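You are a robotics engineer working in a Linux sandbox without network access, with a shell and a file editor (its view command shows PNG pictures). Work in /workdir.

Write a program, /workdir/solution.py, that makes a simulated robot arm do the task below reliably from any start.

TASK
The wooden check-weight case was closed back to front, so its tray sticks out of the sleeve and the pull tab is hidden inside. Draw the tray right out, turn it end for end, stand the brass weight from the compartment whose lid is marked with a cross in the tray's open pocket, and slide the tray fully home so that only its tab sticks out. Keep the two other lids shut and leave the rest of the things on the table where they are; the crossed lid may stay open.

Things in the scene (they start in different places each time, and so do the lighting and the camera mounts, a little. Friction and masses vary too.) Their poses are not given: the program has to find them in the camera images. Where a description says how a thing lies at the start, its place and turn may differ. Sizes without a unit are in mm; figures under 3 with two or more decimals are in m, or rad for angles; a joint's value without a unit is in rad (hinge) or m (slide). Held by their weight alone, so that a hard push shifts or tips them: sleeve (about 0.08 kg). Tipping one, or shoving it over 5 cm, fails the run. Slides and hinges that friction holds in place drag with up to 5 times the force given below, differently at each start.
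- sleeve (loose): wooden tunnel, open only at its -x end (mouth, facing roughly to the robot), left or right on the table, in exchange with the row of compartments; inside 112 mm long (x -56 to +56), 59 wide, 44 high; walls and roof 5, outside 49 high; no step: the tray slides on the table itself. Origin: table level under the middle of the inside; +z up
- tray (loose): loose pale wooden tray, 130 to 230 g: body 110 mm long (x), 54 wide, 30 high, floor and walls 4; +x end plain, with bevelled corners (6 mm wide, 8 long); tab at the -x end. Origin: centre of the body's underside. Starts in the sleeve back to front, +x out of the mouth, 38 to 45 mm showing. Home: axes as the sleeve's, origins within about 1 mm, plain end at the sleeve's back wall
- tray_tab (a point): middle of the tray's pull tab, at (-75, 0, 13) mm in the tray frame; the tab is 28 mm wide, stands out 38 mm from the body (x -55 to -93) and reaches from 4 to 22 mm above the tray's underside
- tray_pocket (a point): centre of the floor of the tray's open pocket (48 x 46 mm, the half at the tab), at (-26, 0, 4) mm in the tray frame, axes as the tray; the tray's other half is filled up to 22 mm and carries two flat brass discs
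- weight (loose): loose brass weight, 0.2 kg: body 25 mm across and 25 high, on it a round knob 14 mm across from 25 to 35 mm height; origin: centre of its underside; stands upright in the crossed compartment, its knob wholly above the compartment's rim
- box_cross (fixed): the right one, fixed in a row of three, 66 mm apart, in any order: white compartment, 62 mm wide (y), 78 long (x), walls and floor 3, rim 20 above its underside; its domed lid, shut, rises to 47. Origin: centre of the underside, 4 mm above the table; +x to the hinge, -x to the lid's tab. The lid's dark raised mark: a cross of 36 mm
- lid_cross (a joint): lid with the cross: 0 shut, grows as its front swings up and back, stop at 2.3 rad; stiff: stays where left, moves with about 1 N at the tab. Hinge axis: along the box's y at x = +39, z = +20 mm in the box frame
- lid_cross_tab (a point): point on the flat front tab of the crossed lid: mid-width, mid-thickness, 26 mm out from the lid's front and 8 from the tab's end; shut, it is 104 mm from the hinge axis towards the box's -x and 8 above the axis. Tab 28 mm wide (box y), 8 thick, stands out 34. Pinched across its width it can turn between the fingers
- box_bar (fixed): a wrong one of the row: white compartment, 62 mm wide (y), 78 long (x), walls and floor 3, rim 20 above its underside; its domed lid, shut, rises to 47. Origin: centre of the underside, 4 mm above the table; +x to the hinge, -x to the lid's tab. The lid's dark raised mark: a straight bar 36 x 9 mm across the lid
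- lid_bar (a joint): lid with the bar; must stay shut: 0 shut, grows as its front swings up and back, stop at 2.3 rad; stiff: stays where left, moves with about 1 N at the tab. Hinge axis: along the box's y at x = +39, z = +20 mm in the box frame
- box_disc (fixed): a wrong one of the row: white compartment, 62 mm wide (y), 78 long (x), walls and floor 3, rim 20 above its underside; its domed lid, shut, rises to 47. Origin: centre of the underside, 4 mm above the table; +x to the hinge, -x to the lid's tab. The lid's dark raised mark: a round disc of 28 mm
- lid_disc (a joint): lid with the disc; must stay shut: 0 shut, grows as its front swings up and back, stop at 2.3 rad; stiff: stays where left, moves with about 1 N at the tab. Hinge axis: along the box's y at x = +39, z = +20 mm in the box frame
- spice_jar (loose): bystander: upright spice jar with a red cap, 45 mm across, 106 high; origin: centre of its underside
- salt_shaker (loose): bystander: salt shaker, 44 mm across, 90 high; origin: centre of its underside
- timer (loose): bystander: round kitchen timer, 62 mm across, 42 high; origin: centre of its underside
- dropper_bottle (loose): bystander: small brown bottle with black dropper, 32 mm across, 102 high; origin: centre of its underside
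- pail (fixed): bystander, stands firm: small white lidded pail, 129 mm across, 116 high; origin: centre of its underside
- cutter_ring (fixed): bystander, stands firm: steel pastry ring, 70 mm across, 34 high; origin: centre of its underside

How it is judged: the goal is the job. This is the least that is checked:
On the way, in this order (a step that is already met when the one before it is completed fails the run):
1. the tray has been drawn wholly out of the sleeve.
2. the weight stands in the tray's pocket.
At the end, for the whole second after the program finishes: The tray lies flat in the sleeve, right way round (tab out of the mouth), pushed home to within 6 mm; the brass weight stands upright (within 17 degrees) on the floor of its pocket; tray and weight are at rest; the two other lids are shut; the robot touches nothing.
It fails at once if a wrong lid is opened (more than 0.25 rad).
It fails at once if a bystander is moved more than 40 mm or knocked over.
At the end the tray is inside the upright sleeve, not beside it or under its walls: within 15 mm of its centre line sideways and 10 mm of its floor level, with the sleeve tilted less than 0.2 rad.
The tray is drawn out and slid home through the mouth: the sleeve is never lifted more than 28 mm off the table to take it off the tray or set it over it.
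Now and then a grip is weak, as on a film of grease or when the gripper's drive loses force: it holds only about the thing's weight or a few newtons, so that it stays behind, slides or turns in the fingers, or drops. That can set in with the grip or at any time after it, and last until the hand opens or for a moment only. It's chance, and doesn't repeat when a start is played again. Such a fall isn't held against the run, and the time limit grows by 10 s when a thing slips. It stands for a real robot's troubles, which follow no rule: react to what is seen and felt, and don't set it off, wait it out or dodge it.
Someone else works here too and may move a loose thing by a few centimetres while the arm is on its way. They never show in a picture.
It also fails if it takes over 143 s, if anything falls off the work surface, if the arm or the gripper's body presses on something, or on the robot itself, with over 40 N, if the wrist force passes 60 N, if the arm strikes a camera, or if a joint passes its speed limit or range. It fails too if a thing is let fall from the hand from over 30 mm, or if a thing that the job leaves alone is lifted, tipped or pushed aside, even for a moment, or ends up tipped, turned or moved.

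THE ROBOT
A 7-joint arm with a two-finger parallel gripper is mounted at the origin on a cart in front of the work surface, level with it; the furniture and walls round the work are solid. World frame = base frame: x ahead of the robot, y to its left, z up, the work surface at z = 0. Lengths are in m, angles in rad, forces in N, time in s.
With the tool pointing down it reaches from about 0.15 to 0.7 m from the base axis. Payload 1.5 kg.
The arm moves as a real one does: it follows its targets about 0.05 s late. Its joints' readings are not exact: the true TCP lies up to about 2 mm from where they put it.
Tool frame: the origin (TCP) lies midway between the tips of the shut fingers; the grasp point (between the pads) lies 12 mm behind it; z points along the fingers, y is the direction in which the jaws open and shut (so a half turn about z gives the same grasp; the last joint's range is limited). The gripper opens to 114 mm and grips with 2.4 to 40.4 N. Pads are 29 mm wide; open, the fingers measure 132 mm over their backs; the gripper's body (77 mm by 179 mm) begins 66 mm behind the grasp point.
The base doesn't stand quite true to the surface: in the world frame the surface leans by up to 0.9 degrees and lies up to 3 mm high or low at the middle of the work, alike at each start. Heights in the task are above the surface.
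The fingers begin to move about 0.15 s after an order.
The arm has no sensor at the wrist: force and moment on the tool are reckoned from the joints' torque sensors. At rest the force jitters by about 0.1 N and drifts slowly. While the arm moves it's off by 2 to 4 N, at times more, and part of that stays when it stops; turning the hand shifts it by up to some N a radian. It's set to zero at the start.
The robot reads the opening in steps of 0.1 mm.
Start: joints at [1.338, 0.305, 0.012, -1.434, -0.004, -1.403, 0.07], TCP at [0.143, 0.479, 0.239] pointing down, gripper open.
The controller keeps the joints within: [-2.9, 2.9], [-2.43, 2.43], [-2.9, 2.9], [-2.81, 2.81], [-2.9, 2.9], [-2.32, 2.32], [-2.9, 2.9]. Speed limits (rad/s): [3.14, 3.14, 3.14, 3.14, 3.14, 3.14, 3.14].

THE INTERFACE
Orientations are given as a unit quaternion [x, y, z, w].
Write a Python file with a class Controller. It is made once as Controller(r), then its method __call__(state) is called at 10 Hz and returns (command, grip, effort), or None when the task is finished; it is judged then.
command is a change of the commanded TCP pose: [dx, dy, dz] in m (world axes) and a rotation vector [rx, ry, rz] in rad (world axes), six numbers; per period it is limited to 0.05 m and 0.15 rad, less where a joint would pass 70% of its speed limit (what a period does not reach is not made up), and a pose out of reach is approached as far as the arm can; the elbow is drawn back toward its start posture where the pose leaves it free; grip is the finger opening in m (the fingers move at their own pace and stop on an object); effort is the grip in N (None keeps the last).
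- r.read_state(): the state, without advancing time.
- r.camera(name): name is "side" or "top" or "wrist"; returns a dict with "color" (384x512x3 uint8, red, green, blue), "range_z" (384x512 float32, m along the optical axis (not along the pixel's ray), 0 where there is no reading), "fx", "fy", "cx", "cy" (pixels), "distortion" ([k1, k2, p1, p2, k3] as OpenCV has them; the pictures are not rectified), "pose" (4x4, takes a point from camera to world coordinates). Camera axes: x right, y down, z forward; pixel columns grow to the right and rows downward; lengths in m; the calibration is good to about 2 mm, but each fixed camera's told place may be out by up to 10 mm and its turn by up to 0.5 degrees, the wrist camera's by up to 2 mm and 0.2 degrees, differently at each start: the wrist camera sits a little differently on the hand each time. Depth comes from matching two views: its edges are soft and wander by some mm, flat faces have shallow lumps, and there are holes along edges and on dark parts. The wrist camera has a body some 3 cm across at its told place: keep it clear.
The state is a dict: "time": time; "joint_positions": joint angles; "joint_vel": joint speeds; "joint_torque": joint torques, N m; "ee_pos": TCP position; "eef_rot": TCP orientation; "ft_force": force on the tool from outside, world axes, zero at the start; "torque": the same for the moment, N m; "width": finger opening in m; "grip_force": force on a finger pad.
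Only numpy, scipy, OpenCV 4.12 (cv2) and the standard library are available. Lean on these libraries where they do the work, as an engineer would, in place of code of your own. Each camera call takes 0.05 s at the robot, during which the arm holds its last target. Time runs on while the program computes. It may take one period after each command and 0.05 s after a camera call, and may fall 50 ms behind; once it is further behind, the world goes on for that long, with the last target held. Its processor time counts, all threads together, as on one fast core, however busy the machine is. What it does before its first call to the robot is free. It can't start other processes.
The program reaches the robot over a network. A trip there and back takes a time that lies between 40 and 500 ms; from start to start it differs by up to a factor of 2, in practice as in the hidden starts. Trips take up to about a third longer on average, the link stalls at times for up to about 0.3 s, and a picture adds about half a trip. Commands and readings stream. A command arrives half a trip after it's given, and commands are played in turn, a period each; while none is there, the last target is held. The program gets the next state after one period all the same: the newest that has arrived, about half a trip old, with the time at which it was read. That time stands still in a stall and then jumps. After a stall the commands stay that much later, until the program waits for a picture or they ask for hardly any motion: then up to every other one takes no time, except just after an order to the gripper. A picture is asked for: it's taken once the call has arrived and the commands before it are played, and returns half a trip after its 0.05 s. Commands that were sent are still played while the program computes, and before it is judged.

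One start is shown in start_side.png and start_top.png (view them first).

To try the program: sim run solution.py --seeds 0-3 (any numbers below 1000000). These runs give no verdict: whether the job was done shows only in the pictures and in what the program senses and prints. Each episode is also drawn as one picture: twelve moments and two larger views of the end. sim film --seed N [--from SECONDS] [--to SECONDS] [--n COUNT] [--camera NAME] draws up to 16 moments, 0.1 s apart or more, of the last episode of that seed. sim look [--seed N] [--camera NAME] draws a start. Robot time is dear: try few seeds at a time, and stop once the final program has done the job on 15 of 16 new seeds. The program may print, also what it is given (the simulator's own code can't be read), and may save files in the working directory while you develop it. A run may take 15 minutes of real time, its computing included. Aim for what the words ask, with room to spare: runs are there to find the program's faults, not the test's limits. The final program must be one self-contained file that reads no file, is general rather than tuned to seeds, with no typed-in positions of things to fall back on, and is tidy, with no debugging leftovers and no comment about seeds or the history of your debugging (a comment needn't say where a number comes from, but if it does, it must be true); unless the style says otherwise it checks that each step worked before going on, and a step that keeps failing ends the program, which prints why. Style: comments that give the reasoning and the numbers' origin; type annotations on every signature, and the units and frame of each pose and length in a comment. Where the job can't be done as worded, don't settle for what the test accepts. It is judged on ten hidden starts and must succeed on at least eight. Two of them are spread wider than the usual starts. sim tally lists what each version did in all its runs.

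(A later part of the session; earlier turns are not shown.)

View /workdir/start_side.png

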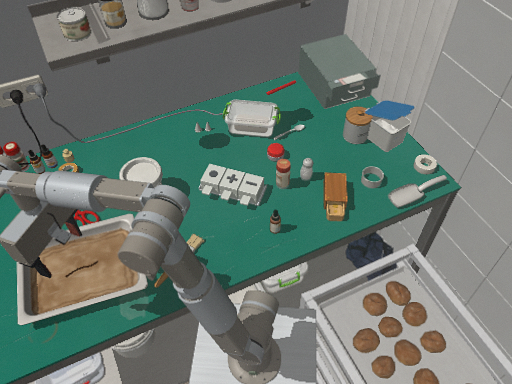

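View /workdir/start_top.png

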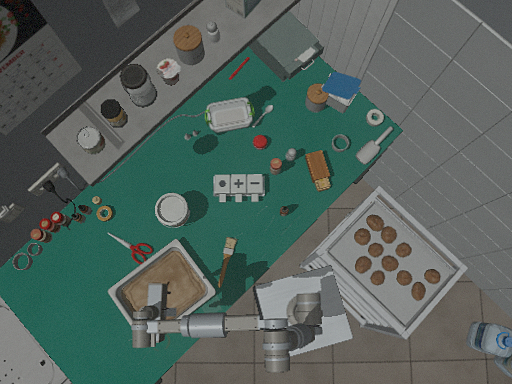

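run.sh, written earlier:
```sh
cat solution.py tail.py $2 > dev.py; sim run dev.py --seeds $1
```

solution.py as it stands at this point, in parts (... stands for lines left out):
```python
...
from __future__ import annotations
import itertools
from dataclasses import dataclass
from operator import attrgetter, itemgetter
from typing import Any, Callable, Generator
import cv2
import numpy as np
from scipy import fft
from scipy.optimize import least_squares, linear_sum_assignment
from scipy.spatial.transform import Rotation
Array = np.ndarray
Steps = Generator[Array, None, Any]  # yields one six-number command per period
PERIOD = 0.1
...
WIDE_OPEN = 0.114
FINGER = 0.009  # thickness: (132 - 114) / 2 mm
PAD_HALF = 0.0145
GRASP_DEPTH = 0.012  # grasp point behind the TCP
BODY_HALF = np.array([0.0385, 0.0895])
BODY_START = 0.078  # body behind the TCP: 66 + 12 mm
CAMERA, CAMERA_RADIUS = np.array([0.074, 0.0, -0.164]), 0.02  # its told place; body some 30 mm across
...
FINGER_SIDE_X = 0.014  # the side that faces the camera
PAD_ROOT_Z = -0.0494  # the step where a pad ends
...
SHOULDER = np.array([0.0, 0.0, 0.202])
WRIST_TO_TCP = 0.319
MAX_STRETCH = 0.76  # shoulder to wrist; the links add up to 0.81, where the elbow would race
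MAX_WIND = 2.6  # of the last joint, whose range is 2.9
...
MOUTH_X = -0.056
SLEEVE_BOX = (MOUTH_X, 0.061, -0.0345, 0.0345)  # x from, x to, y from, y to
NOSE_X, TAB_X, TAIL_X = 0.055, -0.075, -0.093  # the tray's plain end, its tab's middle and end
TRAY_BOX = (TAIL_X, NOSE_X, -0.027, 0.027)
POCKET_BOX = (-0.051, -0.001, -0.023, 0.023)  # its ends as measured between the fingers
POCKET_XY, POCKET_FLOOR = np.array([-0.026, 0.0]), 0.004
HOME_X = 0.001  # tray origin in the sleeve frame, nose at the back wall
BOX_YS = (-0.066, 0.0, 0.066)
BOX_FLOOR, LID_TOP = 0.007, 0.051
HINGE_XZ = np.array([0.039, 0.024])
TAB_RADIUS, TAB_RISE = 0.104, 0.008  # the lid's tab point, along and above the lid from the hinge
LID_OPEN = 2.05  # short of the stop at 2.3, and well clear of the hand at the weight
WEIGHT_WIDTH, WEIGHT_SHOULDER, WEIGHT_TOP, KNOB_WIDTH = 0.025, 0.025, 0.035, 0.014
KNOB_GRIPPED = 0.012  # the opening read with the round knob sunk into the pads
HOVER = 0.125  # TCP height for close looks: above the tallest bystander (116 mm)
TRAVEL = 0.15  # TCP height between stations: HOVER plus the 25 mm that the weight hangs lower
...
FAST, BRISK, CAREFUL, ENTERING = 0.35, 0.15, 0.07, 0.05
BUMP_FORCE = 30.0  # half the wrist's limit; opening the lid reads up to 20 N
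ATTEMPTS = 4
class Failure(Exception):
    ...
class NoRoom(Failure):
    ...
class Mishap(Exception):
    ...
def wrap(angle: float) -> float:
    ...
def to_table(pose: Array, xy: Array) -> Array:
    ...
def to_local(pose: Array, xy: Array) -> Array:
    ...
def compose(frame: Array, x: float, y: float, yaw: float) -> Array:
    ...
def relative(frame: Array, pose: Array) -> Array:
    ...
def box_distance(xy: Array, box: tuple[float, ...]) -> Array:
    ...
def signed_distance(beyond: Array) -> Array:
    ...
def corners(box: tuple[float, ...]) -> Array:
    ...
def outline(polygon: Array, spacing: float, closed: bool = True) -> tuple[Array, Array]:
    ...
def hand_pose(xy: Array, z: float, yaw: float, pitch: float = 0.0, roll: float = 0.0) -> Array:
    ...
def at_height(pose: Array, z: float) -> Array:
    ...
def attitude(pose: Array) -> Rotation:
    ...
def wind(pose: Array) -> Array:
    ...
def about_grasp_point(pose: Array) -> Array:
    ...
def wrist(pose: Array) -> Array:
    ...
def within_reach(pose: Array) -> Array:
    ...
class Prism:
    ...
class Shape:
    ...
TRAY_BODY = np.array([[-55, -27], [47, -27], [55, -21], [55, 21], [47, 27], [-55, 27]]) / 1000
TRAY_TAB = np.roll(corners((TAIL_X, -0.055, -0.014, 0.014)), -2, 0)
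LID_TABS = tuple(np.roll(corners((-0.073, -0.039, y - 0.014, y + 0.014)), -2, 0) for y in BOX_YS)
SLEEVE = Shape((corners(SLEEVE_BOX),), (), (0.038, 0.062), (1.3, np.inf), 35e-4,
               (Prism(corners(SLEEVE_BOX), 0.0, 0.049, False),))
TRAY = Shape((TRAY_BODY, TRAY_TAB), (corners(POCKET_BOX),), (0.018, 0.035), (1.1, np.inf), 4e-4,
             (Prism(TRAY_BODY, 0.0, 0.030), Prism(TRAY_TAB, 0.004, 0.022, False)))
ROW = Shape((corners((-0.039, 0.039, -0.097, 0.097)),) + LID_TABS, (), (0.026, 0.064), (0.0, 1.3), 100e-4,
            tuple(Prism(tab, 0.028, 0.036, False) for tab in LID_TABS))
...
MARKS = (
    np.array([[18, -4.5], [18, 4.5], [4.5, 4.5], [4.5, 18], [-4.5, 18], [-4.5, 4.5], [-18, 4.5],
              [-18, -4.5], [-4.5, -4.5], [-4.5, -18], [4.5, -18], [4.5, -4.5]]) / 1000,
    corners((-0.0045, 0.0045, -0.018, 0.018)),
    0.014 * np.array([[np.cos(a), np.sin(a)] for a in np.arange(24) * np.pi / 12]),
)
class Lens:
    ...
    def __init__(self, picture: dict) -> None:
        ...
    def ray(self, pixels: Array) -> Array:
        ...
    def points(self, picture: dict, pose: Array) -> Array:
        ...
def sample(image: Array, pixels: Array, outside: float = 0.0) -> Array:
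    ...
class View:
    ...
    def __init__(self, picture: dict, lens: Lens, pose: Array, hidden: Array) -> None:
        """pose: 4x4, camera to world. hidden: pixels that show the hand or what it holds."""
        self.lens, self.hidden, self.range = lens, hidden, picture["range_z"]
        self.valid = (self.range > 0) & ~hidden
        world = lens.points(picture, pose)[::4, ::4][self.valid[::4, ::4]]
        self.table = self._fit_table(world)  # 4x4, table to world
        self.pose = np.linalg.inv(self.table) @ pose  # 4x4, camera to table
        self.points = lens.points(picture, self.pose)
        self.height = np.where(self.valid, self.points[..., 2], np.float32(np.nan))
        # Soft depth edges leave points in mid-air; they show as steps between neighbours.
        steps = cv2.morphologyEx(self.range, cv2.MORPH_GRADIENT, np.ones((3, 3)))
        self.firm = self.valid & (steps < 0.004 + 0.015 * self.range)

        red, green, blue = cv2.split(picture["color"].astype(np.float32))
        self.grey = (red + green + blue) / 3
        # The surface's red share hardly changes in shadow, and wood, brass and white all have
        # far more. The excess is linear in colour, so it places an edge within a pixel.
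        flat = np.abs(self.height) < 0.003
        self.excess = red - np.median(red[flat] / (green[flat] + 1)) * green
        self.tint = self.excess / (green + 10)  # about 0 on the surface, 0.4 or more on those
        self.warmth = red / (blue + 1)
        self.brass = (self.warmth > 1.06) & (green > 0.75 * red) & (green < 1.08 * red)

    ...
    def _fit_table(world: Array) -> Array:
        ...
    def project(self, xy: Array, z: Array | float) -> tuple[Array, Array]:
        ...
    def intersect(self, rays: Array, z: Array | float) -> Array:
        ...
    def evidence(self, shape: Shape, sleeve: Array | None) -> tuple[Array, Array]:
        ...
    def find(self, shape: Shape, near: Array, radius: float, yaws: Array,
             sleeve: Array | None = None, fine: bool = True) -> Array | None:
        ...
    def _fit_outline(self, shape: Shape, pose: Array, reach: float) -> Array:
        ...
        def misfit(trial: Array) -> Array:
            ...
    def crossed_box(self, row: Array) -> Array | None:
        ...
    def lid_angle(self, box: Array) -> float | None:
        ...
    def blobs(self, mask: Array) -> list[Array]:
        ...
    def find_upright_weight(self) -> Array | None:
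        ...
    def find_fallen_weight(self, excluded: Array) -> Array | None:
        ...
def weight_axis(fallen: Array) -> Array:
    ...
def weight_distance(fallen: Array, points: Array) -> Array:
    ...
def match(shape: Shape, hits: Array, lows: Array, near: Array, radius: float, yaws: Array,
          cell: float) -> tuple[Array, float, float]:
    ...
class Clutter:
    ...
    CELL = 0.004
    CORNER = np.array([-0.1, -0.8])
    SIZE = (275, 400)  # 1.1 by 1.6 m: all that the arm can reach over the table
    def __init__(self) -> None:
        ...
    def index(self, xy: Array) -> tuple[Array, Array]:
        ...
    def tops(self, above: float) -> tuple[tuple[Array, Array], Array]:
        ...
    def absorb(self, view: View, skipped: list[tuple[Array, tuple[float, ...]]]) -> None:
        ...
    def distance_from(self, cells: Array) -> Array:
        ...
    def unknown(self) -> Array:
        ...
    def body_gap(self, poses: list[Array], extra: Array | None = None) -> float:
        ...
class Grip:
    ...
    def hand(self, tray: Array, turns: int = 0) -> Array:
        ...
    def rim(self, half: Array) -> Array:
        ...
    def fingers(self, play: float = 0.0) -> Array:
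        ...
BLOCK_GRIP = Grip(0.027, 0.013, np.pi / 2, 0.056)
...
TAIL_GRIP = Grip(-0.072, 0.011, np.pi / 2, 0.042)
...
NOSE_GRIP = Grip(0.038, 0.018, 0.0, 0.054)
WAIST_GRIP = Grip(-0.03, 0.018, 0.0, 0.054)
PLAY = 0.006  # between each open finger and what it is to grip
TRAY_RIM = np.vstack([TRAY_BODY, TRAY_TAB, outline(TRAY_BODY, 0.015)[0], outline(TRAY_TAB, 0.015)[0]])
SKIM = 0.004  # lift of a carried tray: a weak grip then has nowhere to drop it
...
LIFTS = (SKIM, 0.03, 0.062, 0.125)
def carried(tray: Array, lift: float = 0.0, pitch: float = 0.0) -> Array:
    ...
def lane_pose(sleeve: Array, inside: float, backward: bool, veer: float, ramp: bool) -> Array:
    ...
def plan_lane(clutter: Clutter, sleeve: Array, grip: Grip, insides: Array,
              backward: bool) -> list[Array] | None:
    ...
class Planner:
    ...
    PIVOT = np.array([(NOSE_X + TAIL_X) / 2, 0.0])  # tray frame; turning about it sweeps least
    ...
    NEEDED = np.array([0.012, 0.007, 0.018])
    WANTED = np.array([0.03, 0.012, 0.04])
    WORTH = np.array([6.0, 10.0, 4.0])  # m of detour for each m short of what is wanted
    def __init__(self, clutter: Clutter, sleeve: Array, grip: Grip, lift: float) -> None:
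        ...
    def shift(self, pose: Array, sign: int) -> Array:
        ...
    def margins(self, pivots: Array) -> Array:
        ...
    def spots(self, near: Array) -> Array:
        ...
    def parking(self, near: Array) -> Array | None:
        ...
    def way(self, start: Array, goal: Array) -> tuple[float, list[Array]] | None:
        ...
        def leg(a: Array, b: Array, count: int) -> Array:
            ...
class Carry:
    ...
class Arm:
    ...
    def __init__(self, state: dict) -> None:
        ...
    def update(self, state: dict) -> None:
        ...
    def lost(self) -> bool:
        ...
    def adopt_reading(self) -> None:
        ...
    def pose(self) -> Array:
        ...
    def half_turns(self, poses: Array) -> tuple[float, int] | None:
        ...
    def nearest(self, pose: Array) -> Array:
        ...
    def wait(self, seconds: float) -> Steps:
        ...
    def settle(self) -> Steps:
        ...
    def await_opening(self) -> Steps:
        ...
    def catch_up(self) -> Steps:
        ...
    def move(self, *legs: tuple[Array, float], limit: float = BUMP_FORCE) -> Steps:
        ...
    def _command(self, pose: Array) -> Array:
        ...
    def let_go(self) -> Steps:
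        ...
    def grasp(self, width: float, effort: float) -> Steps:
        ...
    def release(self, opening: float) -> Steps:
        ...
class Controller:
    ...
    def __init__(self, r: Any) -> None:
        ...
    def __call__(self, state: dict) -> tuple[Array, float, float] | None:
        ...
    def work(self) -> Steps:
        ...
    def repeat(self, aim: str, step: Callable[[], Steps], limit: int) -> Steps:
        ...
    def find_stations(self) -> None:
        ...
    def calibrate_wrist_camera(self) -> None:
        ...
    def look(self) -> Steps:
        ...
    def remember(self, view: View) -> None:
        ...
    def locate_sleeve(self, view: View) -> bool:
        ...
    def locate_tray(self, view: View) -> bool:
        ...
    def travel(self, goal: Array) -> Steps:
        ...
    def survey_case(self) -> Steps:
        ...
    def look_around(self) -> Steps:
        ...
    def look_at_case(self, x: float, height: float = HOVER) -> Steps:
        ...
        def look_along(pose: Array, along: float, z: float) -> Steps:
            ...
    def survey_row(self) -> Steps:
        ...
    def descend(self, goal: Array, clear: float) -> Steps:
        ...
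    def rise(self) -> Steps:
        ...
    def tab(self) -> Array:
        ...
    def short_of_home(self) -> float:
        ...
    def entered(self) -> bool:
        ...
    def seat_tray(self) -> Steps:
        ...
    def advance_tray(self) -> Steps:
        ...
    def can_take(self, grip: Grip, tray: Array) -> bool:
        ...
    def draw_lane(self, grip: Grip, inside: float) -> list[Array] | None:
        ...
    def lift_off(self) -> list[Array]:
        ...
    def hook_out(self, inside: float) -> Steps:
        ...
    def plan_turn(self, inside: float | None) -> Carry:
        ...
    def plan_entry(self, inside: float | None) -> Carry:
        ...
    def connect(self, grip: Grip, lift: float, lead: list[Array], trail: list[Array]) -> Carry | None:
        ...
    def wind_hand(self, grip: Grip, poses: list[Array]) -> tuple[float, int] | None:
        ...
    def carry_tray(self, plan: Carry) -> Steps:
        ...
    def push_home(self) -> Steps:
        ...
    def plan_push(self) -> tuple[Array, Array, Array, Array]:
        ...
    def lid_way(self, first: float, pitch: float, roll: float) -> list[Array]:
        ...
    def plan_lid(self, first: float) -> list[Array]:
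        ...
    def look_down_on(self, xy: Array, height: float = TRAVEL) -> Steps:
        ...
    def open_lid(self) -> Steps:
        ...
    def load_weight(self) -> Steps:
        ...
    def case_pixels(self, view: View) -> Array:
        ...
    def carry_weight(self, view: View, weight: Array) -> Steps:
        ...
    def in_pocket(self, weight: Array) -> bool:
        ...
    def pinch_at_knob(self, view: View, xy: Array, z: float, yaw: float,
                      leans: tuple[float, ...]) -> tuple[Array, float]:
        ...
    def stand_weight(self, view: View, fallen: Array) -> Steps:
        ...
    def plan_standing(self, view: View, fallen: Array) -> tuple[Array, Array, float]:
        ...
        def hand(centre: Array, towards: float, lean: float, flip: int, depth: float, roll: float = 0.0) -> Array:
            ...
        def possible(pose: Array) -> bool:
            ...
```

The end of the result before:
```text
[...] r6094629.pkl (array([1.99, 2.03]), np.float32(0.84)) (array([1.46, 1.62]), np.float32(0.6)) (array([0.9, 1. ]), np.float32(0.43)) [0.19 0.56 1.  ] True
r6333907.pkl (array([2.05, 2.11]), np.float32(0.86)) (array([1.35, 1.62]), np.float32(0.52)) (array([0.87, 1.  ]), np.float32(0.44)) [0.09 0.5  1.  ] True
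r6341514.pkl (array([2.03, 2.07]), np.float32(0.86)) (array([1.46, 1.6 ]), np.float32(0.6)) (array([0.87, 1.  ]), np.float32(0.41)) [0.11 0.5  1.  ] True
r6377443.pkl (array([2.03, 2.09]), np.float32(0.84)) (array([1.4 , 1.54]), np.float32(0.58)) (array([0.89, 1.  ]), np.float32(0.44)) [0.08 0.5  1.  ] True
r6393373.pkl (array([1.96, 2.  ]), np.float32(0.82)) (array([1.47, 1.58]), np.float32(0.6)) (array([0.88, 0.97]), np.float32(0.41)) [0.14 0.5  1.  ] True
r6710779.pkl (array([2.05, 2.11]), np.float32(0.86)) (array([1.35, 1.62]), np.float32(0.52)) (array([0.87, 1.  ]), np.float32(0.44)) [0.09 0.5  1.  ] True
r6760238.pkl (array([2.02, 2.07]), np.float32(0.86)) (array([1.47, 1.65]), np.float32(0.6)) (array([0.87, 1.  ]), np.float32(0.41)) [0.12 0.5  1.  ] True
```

```bash
cd /workdir && wc -l solution.py && awk 'length>118{print FILENAME": "FNR": "length}' solution.py; grep -n "0.4 or more" solution.py; cat run.sh; cat tail.py | head -80; sed -n 1,420p solution.py
```

```text
1580 solution.py
solution.py: 1358: 119
solution.py: 1575: 119
279:        self.tint = self.excess / (green + 10)  # about 0 on the surface, 0.4 or more on those
cat solution.py tail.py $2 > dev.py; sim run dev.py --seeds $1


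# ---- dev harness
import pickle, time, os, traceback
np.set_printoptions(precision=4,suppress=True,linewidth=200)
_C=Controller
class Rec:
    def __init__(s,r): s.r=r; s.pics=[]
    def read_state(s): return s.r.read_state()
    def camera(s,n):
        p=s.r.camera(n); s.pics.append((n,p,s.r.read_state())); return p
def _t(c): return '%6.1f'%c.arm.state['time']
class Controller(_C):
    def __init__(s,r):
        s.rec=Rec(r); s.log=[]; s.ev=[]; s.cpu=0; super().__init__(s.rec)
    def __call__(s,st):
        t=time.process_time()
        try: o=super().__call__(st)
        except Exception: traceback.print_exc(); print(traceback.format_exc()); o=None
        s.cpu+=time.process_time()-t
        s.log.append((st,s.arm.position.copy(),s.arm.opening,s.arm.held,s.arm.effort))
        if o is None:
            tag='%d'%(int(time.time()*1000)%10**7); print('tag',tag,'cpu %.1f'%s.cpu,'weak',[(round(l[0]['time'],1),round(l[0]['grip_force'],1)) for i,l in enumerate(s.log) if l[3] and l[0]['grip_force']<.7*l[4] and s.log[i-8][4]==l[4]][::10])
            pickle.dump(dict(log=s.log,pics=s.rec.pics,ev=s.ev,corr=getattr(s,'correction',None),mount=getattr(s,'mount',None)),open(f'data/r{tag}.pkl','wb'))
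        return o
    def calibrate_wrist_camera(s):
        super().calibrate_wrist_camera(); print('calib',-(s.mount[:3,:3]@s.correction[:3,3])*1000,'top',s.sleeve,s.row)
    dS=np.zeros(3)
    def locate_sleeve(s,v):
        o=s.sleeve.copy(); ok=super().locate_sleeve(v); s.dS=relative(o,s.sleeve)
        if not ok: print(_t(s),'p%d'%(len(s.rec.pics)-1),'NOSLEEVE')
        if ok and np.abs(s.dS*[1,1,.15]).max()>.006 and len(s.rec.pics)>3: print(_t(s),'SLEEVE MOVED',s.dS*1000)
        return ok
    def locate_tray(s,v):
        o=s.tray.copy(); ok=super().locate_tray(v); st=s.robot.read_state()
        s.ev.append((len(s.rec.pics)-1,s.sleeve.copy(),s.tray.copy()))
        dT=relative(o,s.tray)
        if ok and np.abs(dT*[1,1,.08]).max()>.006 and len(s.rec.pics)>3: print(_t(s),'TRAY OFF',dT*1000)
        print(_t(s),'p%d'%(len(s.rec.pics)-1),'case' if ok else 'NOTRAY','dS',np.round(s.dS*1000,1),'rel',np.round(relative(s.sleeve,s.tray)*1000,1),'err',np.round((st['ee_pos']-s.arm.position)*1000,1)); return ok
    def carry_tray(s,p):
        P=[q for l in p.legs for q in l[0]]
        print('     carry grip',p.grip.x,'maxlift %.3f'%max(q[3] for q in P),'ramp',any(q[4] for q in P),'lead_end',relative(s.sleeve,p.legs[0][0][-1]),'end',relative(s.sleeve,P[-1]),'bodygap %.3f'%s.clutter.body_gap([p.grip.hand(q) for q in P]))
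        s.ev.append(('carry',p.grip.x,P,s.clutter.height.copy(),s.clutter.void.copy(),s.clutter.unknown(),s.sleeve.copy()))
        yield from super().carry_tray(p)
    def plan_standing(s,*a):
        o=super().plan_standing(*a); print(_t(s),'stand',o); return o
    def plan_push(s):
        o=super().plan_push(); print('     push',o[0][2:]-[0,s.sleeve[2],0,0],'gap %.3f'%s.clutter.body_gap(list(o[:2]))); return o
    def pinch_at_knob(s,v,xy,z,yaw,l):
        o=super().pinch_at_knob(v,xy,z,yaw,l); print('     knob at',to_local(s.box,xy),'turn %.2f lean %.1f'%(o[0][3]-yaw,o[0][4]),o[1],'gap %.3f'%s.clutter.body_gap([o[0]])); return o
    def survey_row(s):
        yield from super().survey_row(); print(_t(s),'p%d'%(len(s.rec.pics)-1),'box',s.box,'row',s.row)
_g=Arm.grasp
def g(s,w,e):
    yield from _g(s,w,e); print('%6.1f'%s.state['time'],'   grasp %.1f'%(s.state['width']*1000),'F %.1f'%s.state['grip_force'],'err',np.round((s.state['ee_pos']-s.position)*1000,1),np.round(s.state['ft_force'],1))
Arm.grasp=g
for _n in ('lid_angle','find_upright_weight','find_fallen_weight'):
    def mk(f,n):
        def h(s,*a,**k):
            o=f(s,*a,**k); print('      ',n,o); return o
        return h
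    setattr(View,_n,mk(getattr(View,_n),_n))
"""Turn the check-weight tray end for end, load the brass weight and slide the tray home.

Order of work: hook the tray half out, take it by its filled block, draw it out and turn it,
enter it into the sleeve, open the crossed lid, move the weight, push the tray home. Each step
starts from a fresh wrist picture and is judged by the next one, so a slip or a moved thing
just leads to that step being chosen again.

Tall bystanders can stand nearer to the tray's lane than the gripper's body is wide, so the
tray is handled with the jaws along its length: the body's long side then lies in the lane.

Units are m, rad, N and s throughout, unless a comment names another. Frames and poses:
  world   the robot's base frame.
  table   the world frame levelled, so that the work surface is z = 0. It is the frame of every
          pose and point unless a comment says otherwise.
  planar pose   [x, y, yaw] of a thing that stands on the table.
  carried pose  [x, y, yaw, lift, pitch] of the tray in the hand; positive pitch dips its nose.
  hand pose     [x, y, z, yaw, pitch, roll] of the TCP; zero pitch and roll point straight down.
                The yaw is not wrapped, as it also says how far the last joint is wound.
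"""
from __future__ import annotations

import itertools
from dataclasses import dataclass
from operator import attrgetter, itemgetter
from typing import Any, Callable, Generator

import cv2
import numpy as np
from scipy import fft
from scipy.optimize import least_squares, linear_sum_assignment
from scipy.spatial.transform import Rotation

Array = np.ndarray
Steps = Generator[Array, None, Any]  # yields one six-number command per period

PERIOD = 0.1

# Gripper, tool frame. From the task's description.
WIDE_OPEN = 0.114
FINGER = 0.009  # thickness: (132 - 114) / 2 mm
PAD_HALF = 0.0145
GRASP_DEPTH = 0.012  # grasp point behind the TCP
BODY_HALF = np.array([0.0385, 0.0895])
BODY_START = 0.078  # body behind the TCP: 66 + 12 mm
CAMERA, CAMERA_RADIUS = np.array([0.074, 0.0, -0.164]), 0.02  # its told place; body some 30 mm across
# Landmarks on the fingers, tool frame, measured in wrist pictures.
FINGER_SIDE_X = 0.014  # the side that faces the camera
PAD_ROOT_Z = -0.0494  # the step where a pad ends

# Arm, world frame. Fitted to logged joint angles and TCP poses.
SHOULDER = np.array([0.0, 0.0, 0.202])
WRIST_TO_TCP = 0.319
MAX_STRETCH = 0.76  # shoulder to wrist; the links add up to 0.81, where the elbow would race
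MAX_WIND = 2.6  # of the last joint, whose range is 2.9

# Sleeve, tray, row and weight, each in its own frame. From the task's description.
MOUTH_X = -0.056
SLEEVE_BOX = (MOUTH_X, 0.061, -0.0345, 0.0345)  # x from, x to, y from, y to
NOSE_X, TAB_X, TAIL_X = 0.055, -0.075, -0.093  # the tray's plain end, its tab's middle and end
TRAY_BOX = (TAIL_X, NOSE_X, -0.027, 0.027)
POCKET_BOX = (-0.051, -0.001, -0.023, 0.023)  # its ends as measured between the fingers
POCKET_XY, POCKET_FLOOR = np.array([-0.026, 0.0]), 0.004
HOME_X = 0.001  # tray origin in the sleeve frame, nose at the back wall
BOX_YS = (-0.066, 0.0, 0.066)
BOX_FLOOR, LID_TOP = 0.007, 0.051
HINGE_XZ = np.array([0.039, 0.024])
TAB_RADIUS, TAB_RISE = 0.104, 0.008  # the lid's tab point, along and above the lid from the hinge
LID_OPEN = 2.05  # short of the stop at 2.3, and well clear of the hand at the weight
WEIGHT_WIDTH, WEIGHT_SHOULDER, WEIGHT_TOP, KNOB_WIDTH = 0.025, 0.025, 0.035, 0.014
KNOB_GRIPPED = 0.012  # the opening read with the round knob sunk into the pads

HOVER = 0.125  # TCP height for close looks: above the tallest bystander (116 mm)
TRAVEL = 0.15  # TCP height between stations: HOVER plus the 25 mm that the weight hangs lower
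# Speeds, m/s: in the open, near things, in contact, into the sleeve's mouth.
FAST, BRISK, CAREFUL, ENTERING = 0.35, 0.15, 0.07, 0.05
BUMP_FORCE = 30.0  # half the wrist's limit; opening the lid reads up to 20 N
ATTEMPTS = 4


class Failure(Exception):
    """The job cannot be finished; the message says why."""


class NoRoom(Failure):
    """The map leaves no room for a move. That is final only once it has been looked at afresh."""


class Mishap(Exception):
    """A bump or a lost grip has cut a step short; the step may be tried again."""


# ---------------------------------------------------------------------------- geometry

def wrap(angle: float) -> float:
    """The same angle within +-pi."""
    return (angle + np.pi) % (2 * np.pi) - np.pi


def to_table(pose: Array, xy: Array) -> Array:
    """Points (..., 2) given in the frame of a planar pose (..., 3), in the table frame."""
    xy = np.asarray(xy)
    c, s = np.cos(pose[..., 2]), np.sin(pose[..., 2])
    return np.stack([pose[..., 0] + c * xy[..., 0] - s * xy[..., 1],
                     pose[..., 1] + s * xy[..., 0] + c * xy[..., 1]], -1)


def to_local(pose: Array, xy: Array) -> Array:
    """Table-frame points (..., 2 or more), in the frame of a planar pose."""
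    return to_table(np.array([0.0, 0.0, -pose[2]]), xy[..., :2] - pose[:2])


def compose(frame: Array, x: float, y: float, yaw: float) -> Array:
    """The planar pose that is (x, y, yaw) in the given frame."""
    return np.r_[to_table(frame, (x, y)), frame[2] + yaw]


def relative(frame: Array, pose: Array) -> Array:
    """A planar pose in the given frame."""
    return np.r_[to_local(frame, pose), wrap(pose[2] - frame[2])]


def box_distance(xy: Array, box: tuple[float, ...]) -> Array:
    """Distance of points from an upright rectangle in the same frame; 0 inside."""
    x, y = xy[..., 0], xy[..., 1]
    return np.hypot(x - np.clip(x, box[0], box[1]), y - np.clip(y, box[2], box[3]))


def signed_distance(beyond: Array) -> Array:
    """Distance from a solid, negative inside, given how far (n, k) points lie beyond its faces."""
    return np.linalg.norm(np.maximum(beyond, 0), axis=1) + np.minimum(beyond.max(1), 0)


def corners(box: tuple[float, ...]) -> Array:
    """A rectangle's corners, counter-clockwise; the last edge is its -x side."""
    return np.array([[box[0], box[2]], [box[1], box[2]], [box[1], box[3]], [box[0], box[3]]])


def outline(polygon: Array, spacing: float, closed: bool = True) -> tuple[Array, Array]:
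    """Points along a counter-clockwise polygon and their outward normals."""
    points, normals = [], []
    for a, b in list(zip(polygon, np.roll(polygon, -1, 0)))[:None if closed else -1]:
        length = np.linalg.norm(b - a)
        count = max(int(length / spacing), 1)
        points.append(a + np.outer((np.arange(count) + 0.5) / count, b - a))
        normals.append(np.tile([b[1] - a[1], a[0] - b[0]], (count, 1)) / length)
    return np.vstack(points), np.vstack(normals)


def hand_pose(xy: Array, z: float, yaw: float, pitch: float = 0.0, roll: float = 0.0) -> Array:
    """A hand pose from its parts; only x and y are taken from `xy`."""
    return np.array([xy[0], xy[1], z, yaw, pitch, roll])


def at_height(pose: Array, z: float) -> Array:
    """The same hand pose at another TCP height."""
    return hand_pose(pose, z, *pose[3:])


def attitude(pose: Array) -> Rotation:
    """Tool to table rotation of a hand pose."""
    return Rotation.from_euler("ZYX", pose[3:] + [0.0, 0.0, np.pi])


def wind(pose: Array) -> Array:
    """About the last joint's angle at hand poses (..., 6): 0 with tool x pointing outward."""
    return np.arctan2(pose[..., 1], pose[..., 0]) - pose[..., 3]


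def about_grasp_point(pose: Array) -> Array:
    """The hand pose that puts the grasp point where the given pose has its TCP."""
    return np.r_[pose[:3] + attitude(pose).apply([0.0, 0.0, GRASP_DEPTH]), pose[3:]]


def wrist(pose: Array) -> Array:
    """The wrist's centre at a hand pose, measured from the shoulder."""
    return pose[:3] - attitude(pose).apply([0.0, 0.0, WRIST_TO_TCP]) - SHOULDER


def within_reach(pose: Array) -> Array:
    """A hand pose with tool x outward, its fingers leant outward as far as the reach needs."""
    pose = pose.copy()
    while pose[4] > -0.8 and np.linalg.norm(wrist(pose)) > MAX_STRETCH:
        pose[4] -= 0.02
    return pose


# ---------------------------------------------------------------------------- seeing

@dataclass(frozen=True)
class Prism:
    """An upright part of a thing, in the thing's frame."""
    polygon: Array  # counter-clockwise
    bottom: float
    top: float
    closed: bool = True  # False: the last edge gives no outline against the table


@dataclass(frozen=True)
class Shape:
    """How a thing looks from above."""
    solids: tuple[Array, ...]  # polygons whose tops lie within the band of heights
    hollows: tuple[Array, ...]
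    band: tuple[float, float]
    warmth: tuple[float, float]  # range of red over blue: wood is warm, white is not
    least_area: float  # m2 of it that must be in view
    prisms: tuple[Prism, ...]  # the parts whose outlines fix the pose finely


TRAY_BODY = np.array([[-55, -27], [47, -27], [55, -21], [55, 21], [47, 27], [-55, 27]]) / 1000
TRAY_TAB = np.roll(corners((TAIL_X, -0.055, -0.014, 0.014)), -2, 0)
LID_TABS = tuple(np.roll(corners((-0.073, -0.039, y - 0.014, y + 0.014)), -2, 0) for y in BOX_YS)
SLEEVE = Shape((corners(SLEEVE_BOX),), (), (0.038, 0.062), (1.3, np.inf), 35e-4,
               (Prism(corners(SLEEVE_BOX), 0.0, 0.049, False),))
TRAY = Shape((TRAY_BODY, TRAY_TAB), (corners(POCKET_BOX),), (0.018, 0.035), (1.1, np.inf), 4e-4,
             (Prism(TRAY_BODY, 0.0, 0.030), Prism(TRAY_TAB, 0.004, 0.022, False)))
ROW = Shape((corners((-0.039, 0.039, -0.097, 0.097)),) + LID_TABS, (), (0.026, 0.064), (0.0, 1.3), 100e-4,
            tuple(Prism(tab, 0.028, 0.036, False) for tab in LID_TABS))

# The lids' marks, lid frame: cross, bar, disc.
MARKS = (
    np.array([[18, -4.5], [18, 4.5], [4.5, 4.5], [4.5, 18], [-4.5, 18], [-4.5, 4.5], [-18, 4.5],
              [-18, -4.5], [-4.5, -4.5], [-4.5, -18], [4.5, -18], [4.5, -4.5]]) / 1000,
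    corners((-0.0045, 0.0045, -0.018, 0.018)),
    0.014 * np.array([[np.cos(a), np.sin(a)] for a in np.arange(24) * np.pi / 12]),
)


class Lens:
    """One camera's intrinsics, with the ray (x, y, 1) of every pixel in the camera frame."""

    def __init__(self, picture: dict) -> None:
        self.matrix = np.array([[picture["fx"], 0, picture["cx"]],
                                [0, picture["fy"], picture["cy"]], [0, 0, 1]])
        self.distortion = np.asarray(picture["distortion"], float)
        rows, columns = picture["range_z"].shape
        pixels = np.dstack(np.meshgrid(np.arange(columns), np.arange(rows)))
        self.rays = self.ray(pixels).astype(np.float32)

    def ray(self, pixels: Array) -> Array:
        """Camera-frame rays (..., 3) through pixels (..., 2)."""
        flat = cv2.undistortPoints(pixels.reshape(-1, 1, 2).astype(float), self.matrix,
                                   self.distortion).reshape(pixels.shape)
        return np.concatenate([flat, np.ones_like(flat[..., :1])], -1)

    def points(self, picture: dict, pose: Array) -> Array:
        """Every pixel's point, in the frame in which the camera has the given 4x4 pose."""
        return cv2.transform(self.rays * picture["range_z"][..., None], pose[:3])


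def sample(image: Array, pixels: Array, outside: float = 0.0) -> Array:
    """A one-channel image interpolated at pixels (..., 2)."""
    grid = pixels.reshape(1, -1, 2).astype(np.float32)
    return cv2.remap(np.asarray(image, np.float32), grid, None, cv2.INTER_LINEAR,
                     borderValue=outside).reshape(pixels.shape[:-1])


class View:
    """One picture as points in the table frame, which it fits afresh to the surface it sees."""

    def __init__(self, picture: dict, lens: Lens, pose: Array, hidden: Array) -> None:
        """pose: 4x4, camera to world. hidden: pixels that show the hand or what it holds."""
        self.lens, self.hidden, self.range = lens, hidden, picture["range_z"]
        self.valid = (self.range > 0) & ~hidden
        world = lens.points(picture, pose)[::4, ::4][self.valid[::4, ::4]]
        self.table = self._fit_table(world)  # 4x4, table to world
        self.pose = np.linalg.inv(self.table) @ pose  # 4x4, camera to table
        self.points = lens.points(picture, self.pose)
        self.height = np.where(self.valid, self.points[..., 2], np.float32(np.nan))
        # Soft depth edges leave points in mid-air; they show as steps between neighbours.
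        steps = cv2.morphologyEx(self.range, cv2.MORPH_GRADIENT, np.ones((3, 3)))
        self.firm = self.valid & (steps < 0.004 + 0.015 * self.range)

        red, green, blue = cv2.split(picture["color"].astype(np.float32))
        self.grey = (red + green + blue) / 3
        # The surface's red share hardly changes in shadow, and wood, brass and white all have
        # far more. The excess is linear in colour, so it places an edge within a pixel.
        flat = np.abs(self.height) < 0.003
        self.excess = red - np.median(red[flat] / (green[flat] + 1)) * green
        self.tint = self.excess / (green + 10)  # about 0 on the surface, 0.4 or more on those
        self.warmth = red / (blue + 1)
        self.brass = (self.warmth > 1.06) & (green > 0.75 * red) & (green < 1.08 * red)

    @staticmethod
    def _fit_table(world: Array) -> Array:
        """The table to world transform (4x4) from world-frame points (n, 3)."""
        # 40 mm covers the surface's lean and offset and a fixed camera's error together.
        world = world[(np.abs(world[:, 2]) < 0.04) & (np.hypot(world[:, 0], world[:, 1]) < 0.9)]
        if len(world) < 300:
            raise Failure("the work surface is not in the picture")
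        middle = world[:, :2].mean(0)
        terms = np.c_[world[:, :2] - middle, np.ones(len(world))]
        plane = np.array([0.0, 0.0, np.percentile(world[:, 2], 30)])
        for band in (0.01, 0.006, 0.004, 0.0025):
            near = np.abs(world[:, 2] - terms @ plane) < band
            plane = np.linalg.lstsq(terms[near], world[near, 2], rcond=None)[0]
        table = np.eye(4)
        table[:3, :3] = Rotation.from_rotvec([plane[1], -plane[0], 0.0]).as_matrix()
        table[:3, 3] = np.r_[middle, plane[2]] - table[:3, :3] @ np.r_[middle, 0.0]
        return table

    def project(self, xy: Array, z: Array | float) -> tuple[Array, Array]:
        """Pixels (n, 2) and ranges (n) of table-frame points; pixel -99 if far out of view."""
        local = (np.c_[xy, np.broadcast_to(z, len(xy))] - self.pose[:3, 3]) @ self.pose[:3, :3]
        pixels = cv2.projectPoints(local, np.zeros(3), np.zeros(3), self.lens.matrix,
                                   self.lens.distortion)[0].reshape(-1, 2)
        pixels[np.hypot(local[:, 0], local[:, 1]) > local[:, 2]] = -99  # the lens model folds back
        return pixels, local[:, 2]

    def intersect(self, rays: Array, z: Array | float) -> Array:
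        """Where camera-frame rays (n, 3) reach the height z, as table-frame (n, 2)."""
        rays = rays @ self.pose[:3, :3].T
        return self.pose[:2, 3] + rays[:, :2] * ((z - self.pose[2, 3]) / rays[:, 2])[:, None]

    def evidence(self, shape: Shape, sleeve: Array | None) -> tuple[Array, Array]:
        """Points (n, 2) that could be the shape's top, and points too low for it."""
        fits = ((self.height > shape.band[0]) & (self.height < shape.band[1]) & self.firm & (self.tint > 0.2)
                & (self.warmth > shape.warmth[0]) & (self.warmth < shape.warmth[1]))
        thin = np.s_[::2, ::2] if self.pose[2, 3] < 0.4 else np.s_[:]  # still 2 mm apart or less
        hits, lows = (self.points[thin][mask[thin]][:, :2] for mask in
                      (fits, (self.height < 0.7 * shape.band[0]) & (self.height > -0.01)))
        beyond = self.lens.rays[thin][self.height[thin] < -0.01]  # sight lines past the table's edge
        lows = np.vstack([lows, self.intersect(beyond, 0.0)])
        if sleeve is not None:  # its walls are wood at the tray's height, yet no tray can be there
            hits = hits[box_distance(to_local(sleeve, hits), SLEEVE_BOX) > 0.003]
            lows = np.vstack([lows, to_table(sleeve, outline(corners(SLEEVE_BOX), 0.001, False)[0])])
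        return hits, lows

    def find(self, shape: Shape, near: Array, radius: float, yaws: Array,
             sleeve: Array | None = None, fine: bool = True) -> Array | None:
        """Planar pose of the shape within `radius` of the point `near`, or None.

        `yaws` are the turns to try. Without `fine` it is the best match, unchecked, to 4 mm.
        """
        hits, lows = self.evidence(shape, sleeve)
        pose = match(shape, hits, lows, near, radius, yaws, 0.004)[0]
        if not fine:
            return pose
        pose, area, share = match(shape, hits, lows, pose[:2], 0.012,
                                  pose[2] + np.linspace(-0.12, 0.12, 9), 0.002)
        if area < shape.least_area or share < 0.88:
            return None
        if np.linalg.norm(pose[:2] - near[:2]) < 0.003:  # no shift that the grid could tell
            pose[:2] = near[:2]
        for reach in (8.0, 5.0, 4.0):
            pose = self._fit_outline(shape, pose, reach)
        return pose

    def _fit_outline(self, shape: Shape, pose: Array, reach: float) -> Array:
        """Refine a pose on the colour edges against the table, sought within `reach` pixels.

        Depth edges wander by some mm; colour edges do not.
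        """
        parts = [(*outline(p.polygon, 0.003, p.closed), p) for p in shape.prisms]
        local, normals = (np.vstack([part[i] for part in parts]) for i in (0, 1))
        bottom, top = np.vstack([np.tile([p.bottom, p.top], (len(xy), 1)) for xy, _, p in parts]).T
        # Of a face that the camera sees, the lower edge borders the table; else the upper one.
        z = np.where(((to_local(pose, self.pose[:3, 3]) - local) * normals).sum(1) > 0, bottom, top)
        pixels = self.project(to_table(pose, local), z)[0]
        outward = self.project(to_table(pose, local + 0.001 * normals), z)[0] - pixels
        outward /= np.linalg.norm(outward, axis=1, keepdims=True) + 1e-9
        offsets = np.arange(-reach, reach + 0.1, 0.5)
        lines = pixels[:, None] + offsets[:, None] * outward[:, None]
        solid = sample(self.tint, lines) > 0.17
        count = solid.sum(1)
        good = ((np.diff(solid.astype(int)) <= 0).all(1) & (count > 3) & (count < len(offsets) - 3)
                & (sample(self.hidden, lines, 1.0).max(1) == 0)
                & ~(sample(self.height, lines[:, 0]) > top + 0.007))  # nothing stands in front
        if good.sum() < 10:
            return pose
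        window = count[good, None] + np.arange(-4, 4)
        excess = np.take_along_axis(sample(self.excess, lines[good]), window, 1)
        covered = np.clip(excess / excess[:, :1], 0, 1).sum(1)
        edges = pixels[good] + (offsets[window[:, 0]] + 0.5 * covered - 0.25)[:, None] * outward[good]
        seen = self.intersect(self.lens.ray(edges), z[good])

        def misfit(trial: Array) -> Array:
            gaps = ((to_local(trial, seen) - local[good]) * normals[good]).sum(1)
            # A weak pull to the last estimate holds the directions that no edge fixes.
            return np.r_[gaps, (trial - pose) * [0.2, 0.2, 0.01]]

        return least_squares(misfit, pose, loss="cauchy", f_scale=0.0005, x_scale=[1, 1, 20]).x

    def crossed_box(self, row: Array) -> Array | None:
        """Planar pose of the compartment with the cross, or None if the marks are unclear."""
        boxes = [compose(row, 0.0, y, 0.0) for y in BOX_YS]
        scores = np.zeros((3, 3))
        for (i, box), (j, mark) in itertools.product(enumerate(boxes), enumerate(MARKS)):
            # Contrast across the mark's outline, since shadows make plain darkness misleading.
            points, normals = outline(mark, 0.002)
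            light, dark = (sample(self.grey, self.project(to_table(box, points + d * normals),
                                                          LID_TOP + 0.001)[0]) for d in (0.0025, -0.0025))
            scores[i, j] = np.mean(light > 1.35 * dark + 2)
        # Each mark occurs once. A wrong lid must never be opened, so the cross has to stand out.
        cross = linear_sum_assignment(scores.T, maximize=True)[1][0]
        clear = scores[cross, 0] > max(0.7, np.delete(scores[:, 0], cross).max() + 0.1)
        return boxes[cross] if clear else None

    def lid_angle(self, box: Array) -> float | None:
        """The lid's joint angle, from its tab: the only thing that far from the hinge."""
        points = self.points[self.height > 0.02]
        local = to_local(box, points)
        out, up = HINGE_XZ[0] - local[:, 0], points[:, 2] - HINGE_XZ[1]
        radius = np.hypot(out, up)
        angles = np.arctan2(up, out)
        tab = (np.abs(local[:, 1]) < 0.01) & (radius > 0.09) & (radius < 0.116) & (np.abs(angles - 1.2) < 1.3)
        if tab.sum() < 30:
            return None
        return max(float(np.median(angles[tab])) - TAB_RISE / TAB_RADIUS, 0.0)

    def blobs(self, mask: Array) -> list[Array]:
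        """The points (n, 3) of each connected patch of a mask, specks aside."""
        mask = cv2.morphologyEx(mask.astype(np.uint8), cv2.MORPH_CLOSE, np.ones((3, 3)))
        count, labels, stats, _ = cv2.connectedComponentsWithStats(mask)
        return [self.points[(labels == i) & self.valid] for i in range(1, count)
                if 25 < stats[i, cv2.CC_STAT_AREA] < 4000]

    def find_upright_weight(self) -> Array | None:
        """Centre (x, y, z) of the upright weight's underside, or None.

        It shows as a 14 mm brass disc with a shoulder all round, 10 mm lower.
```

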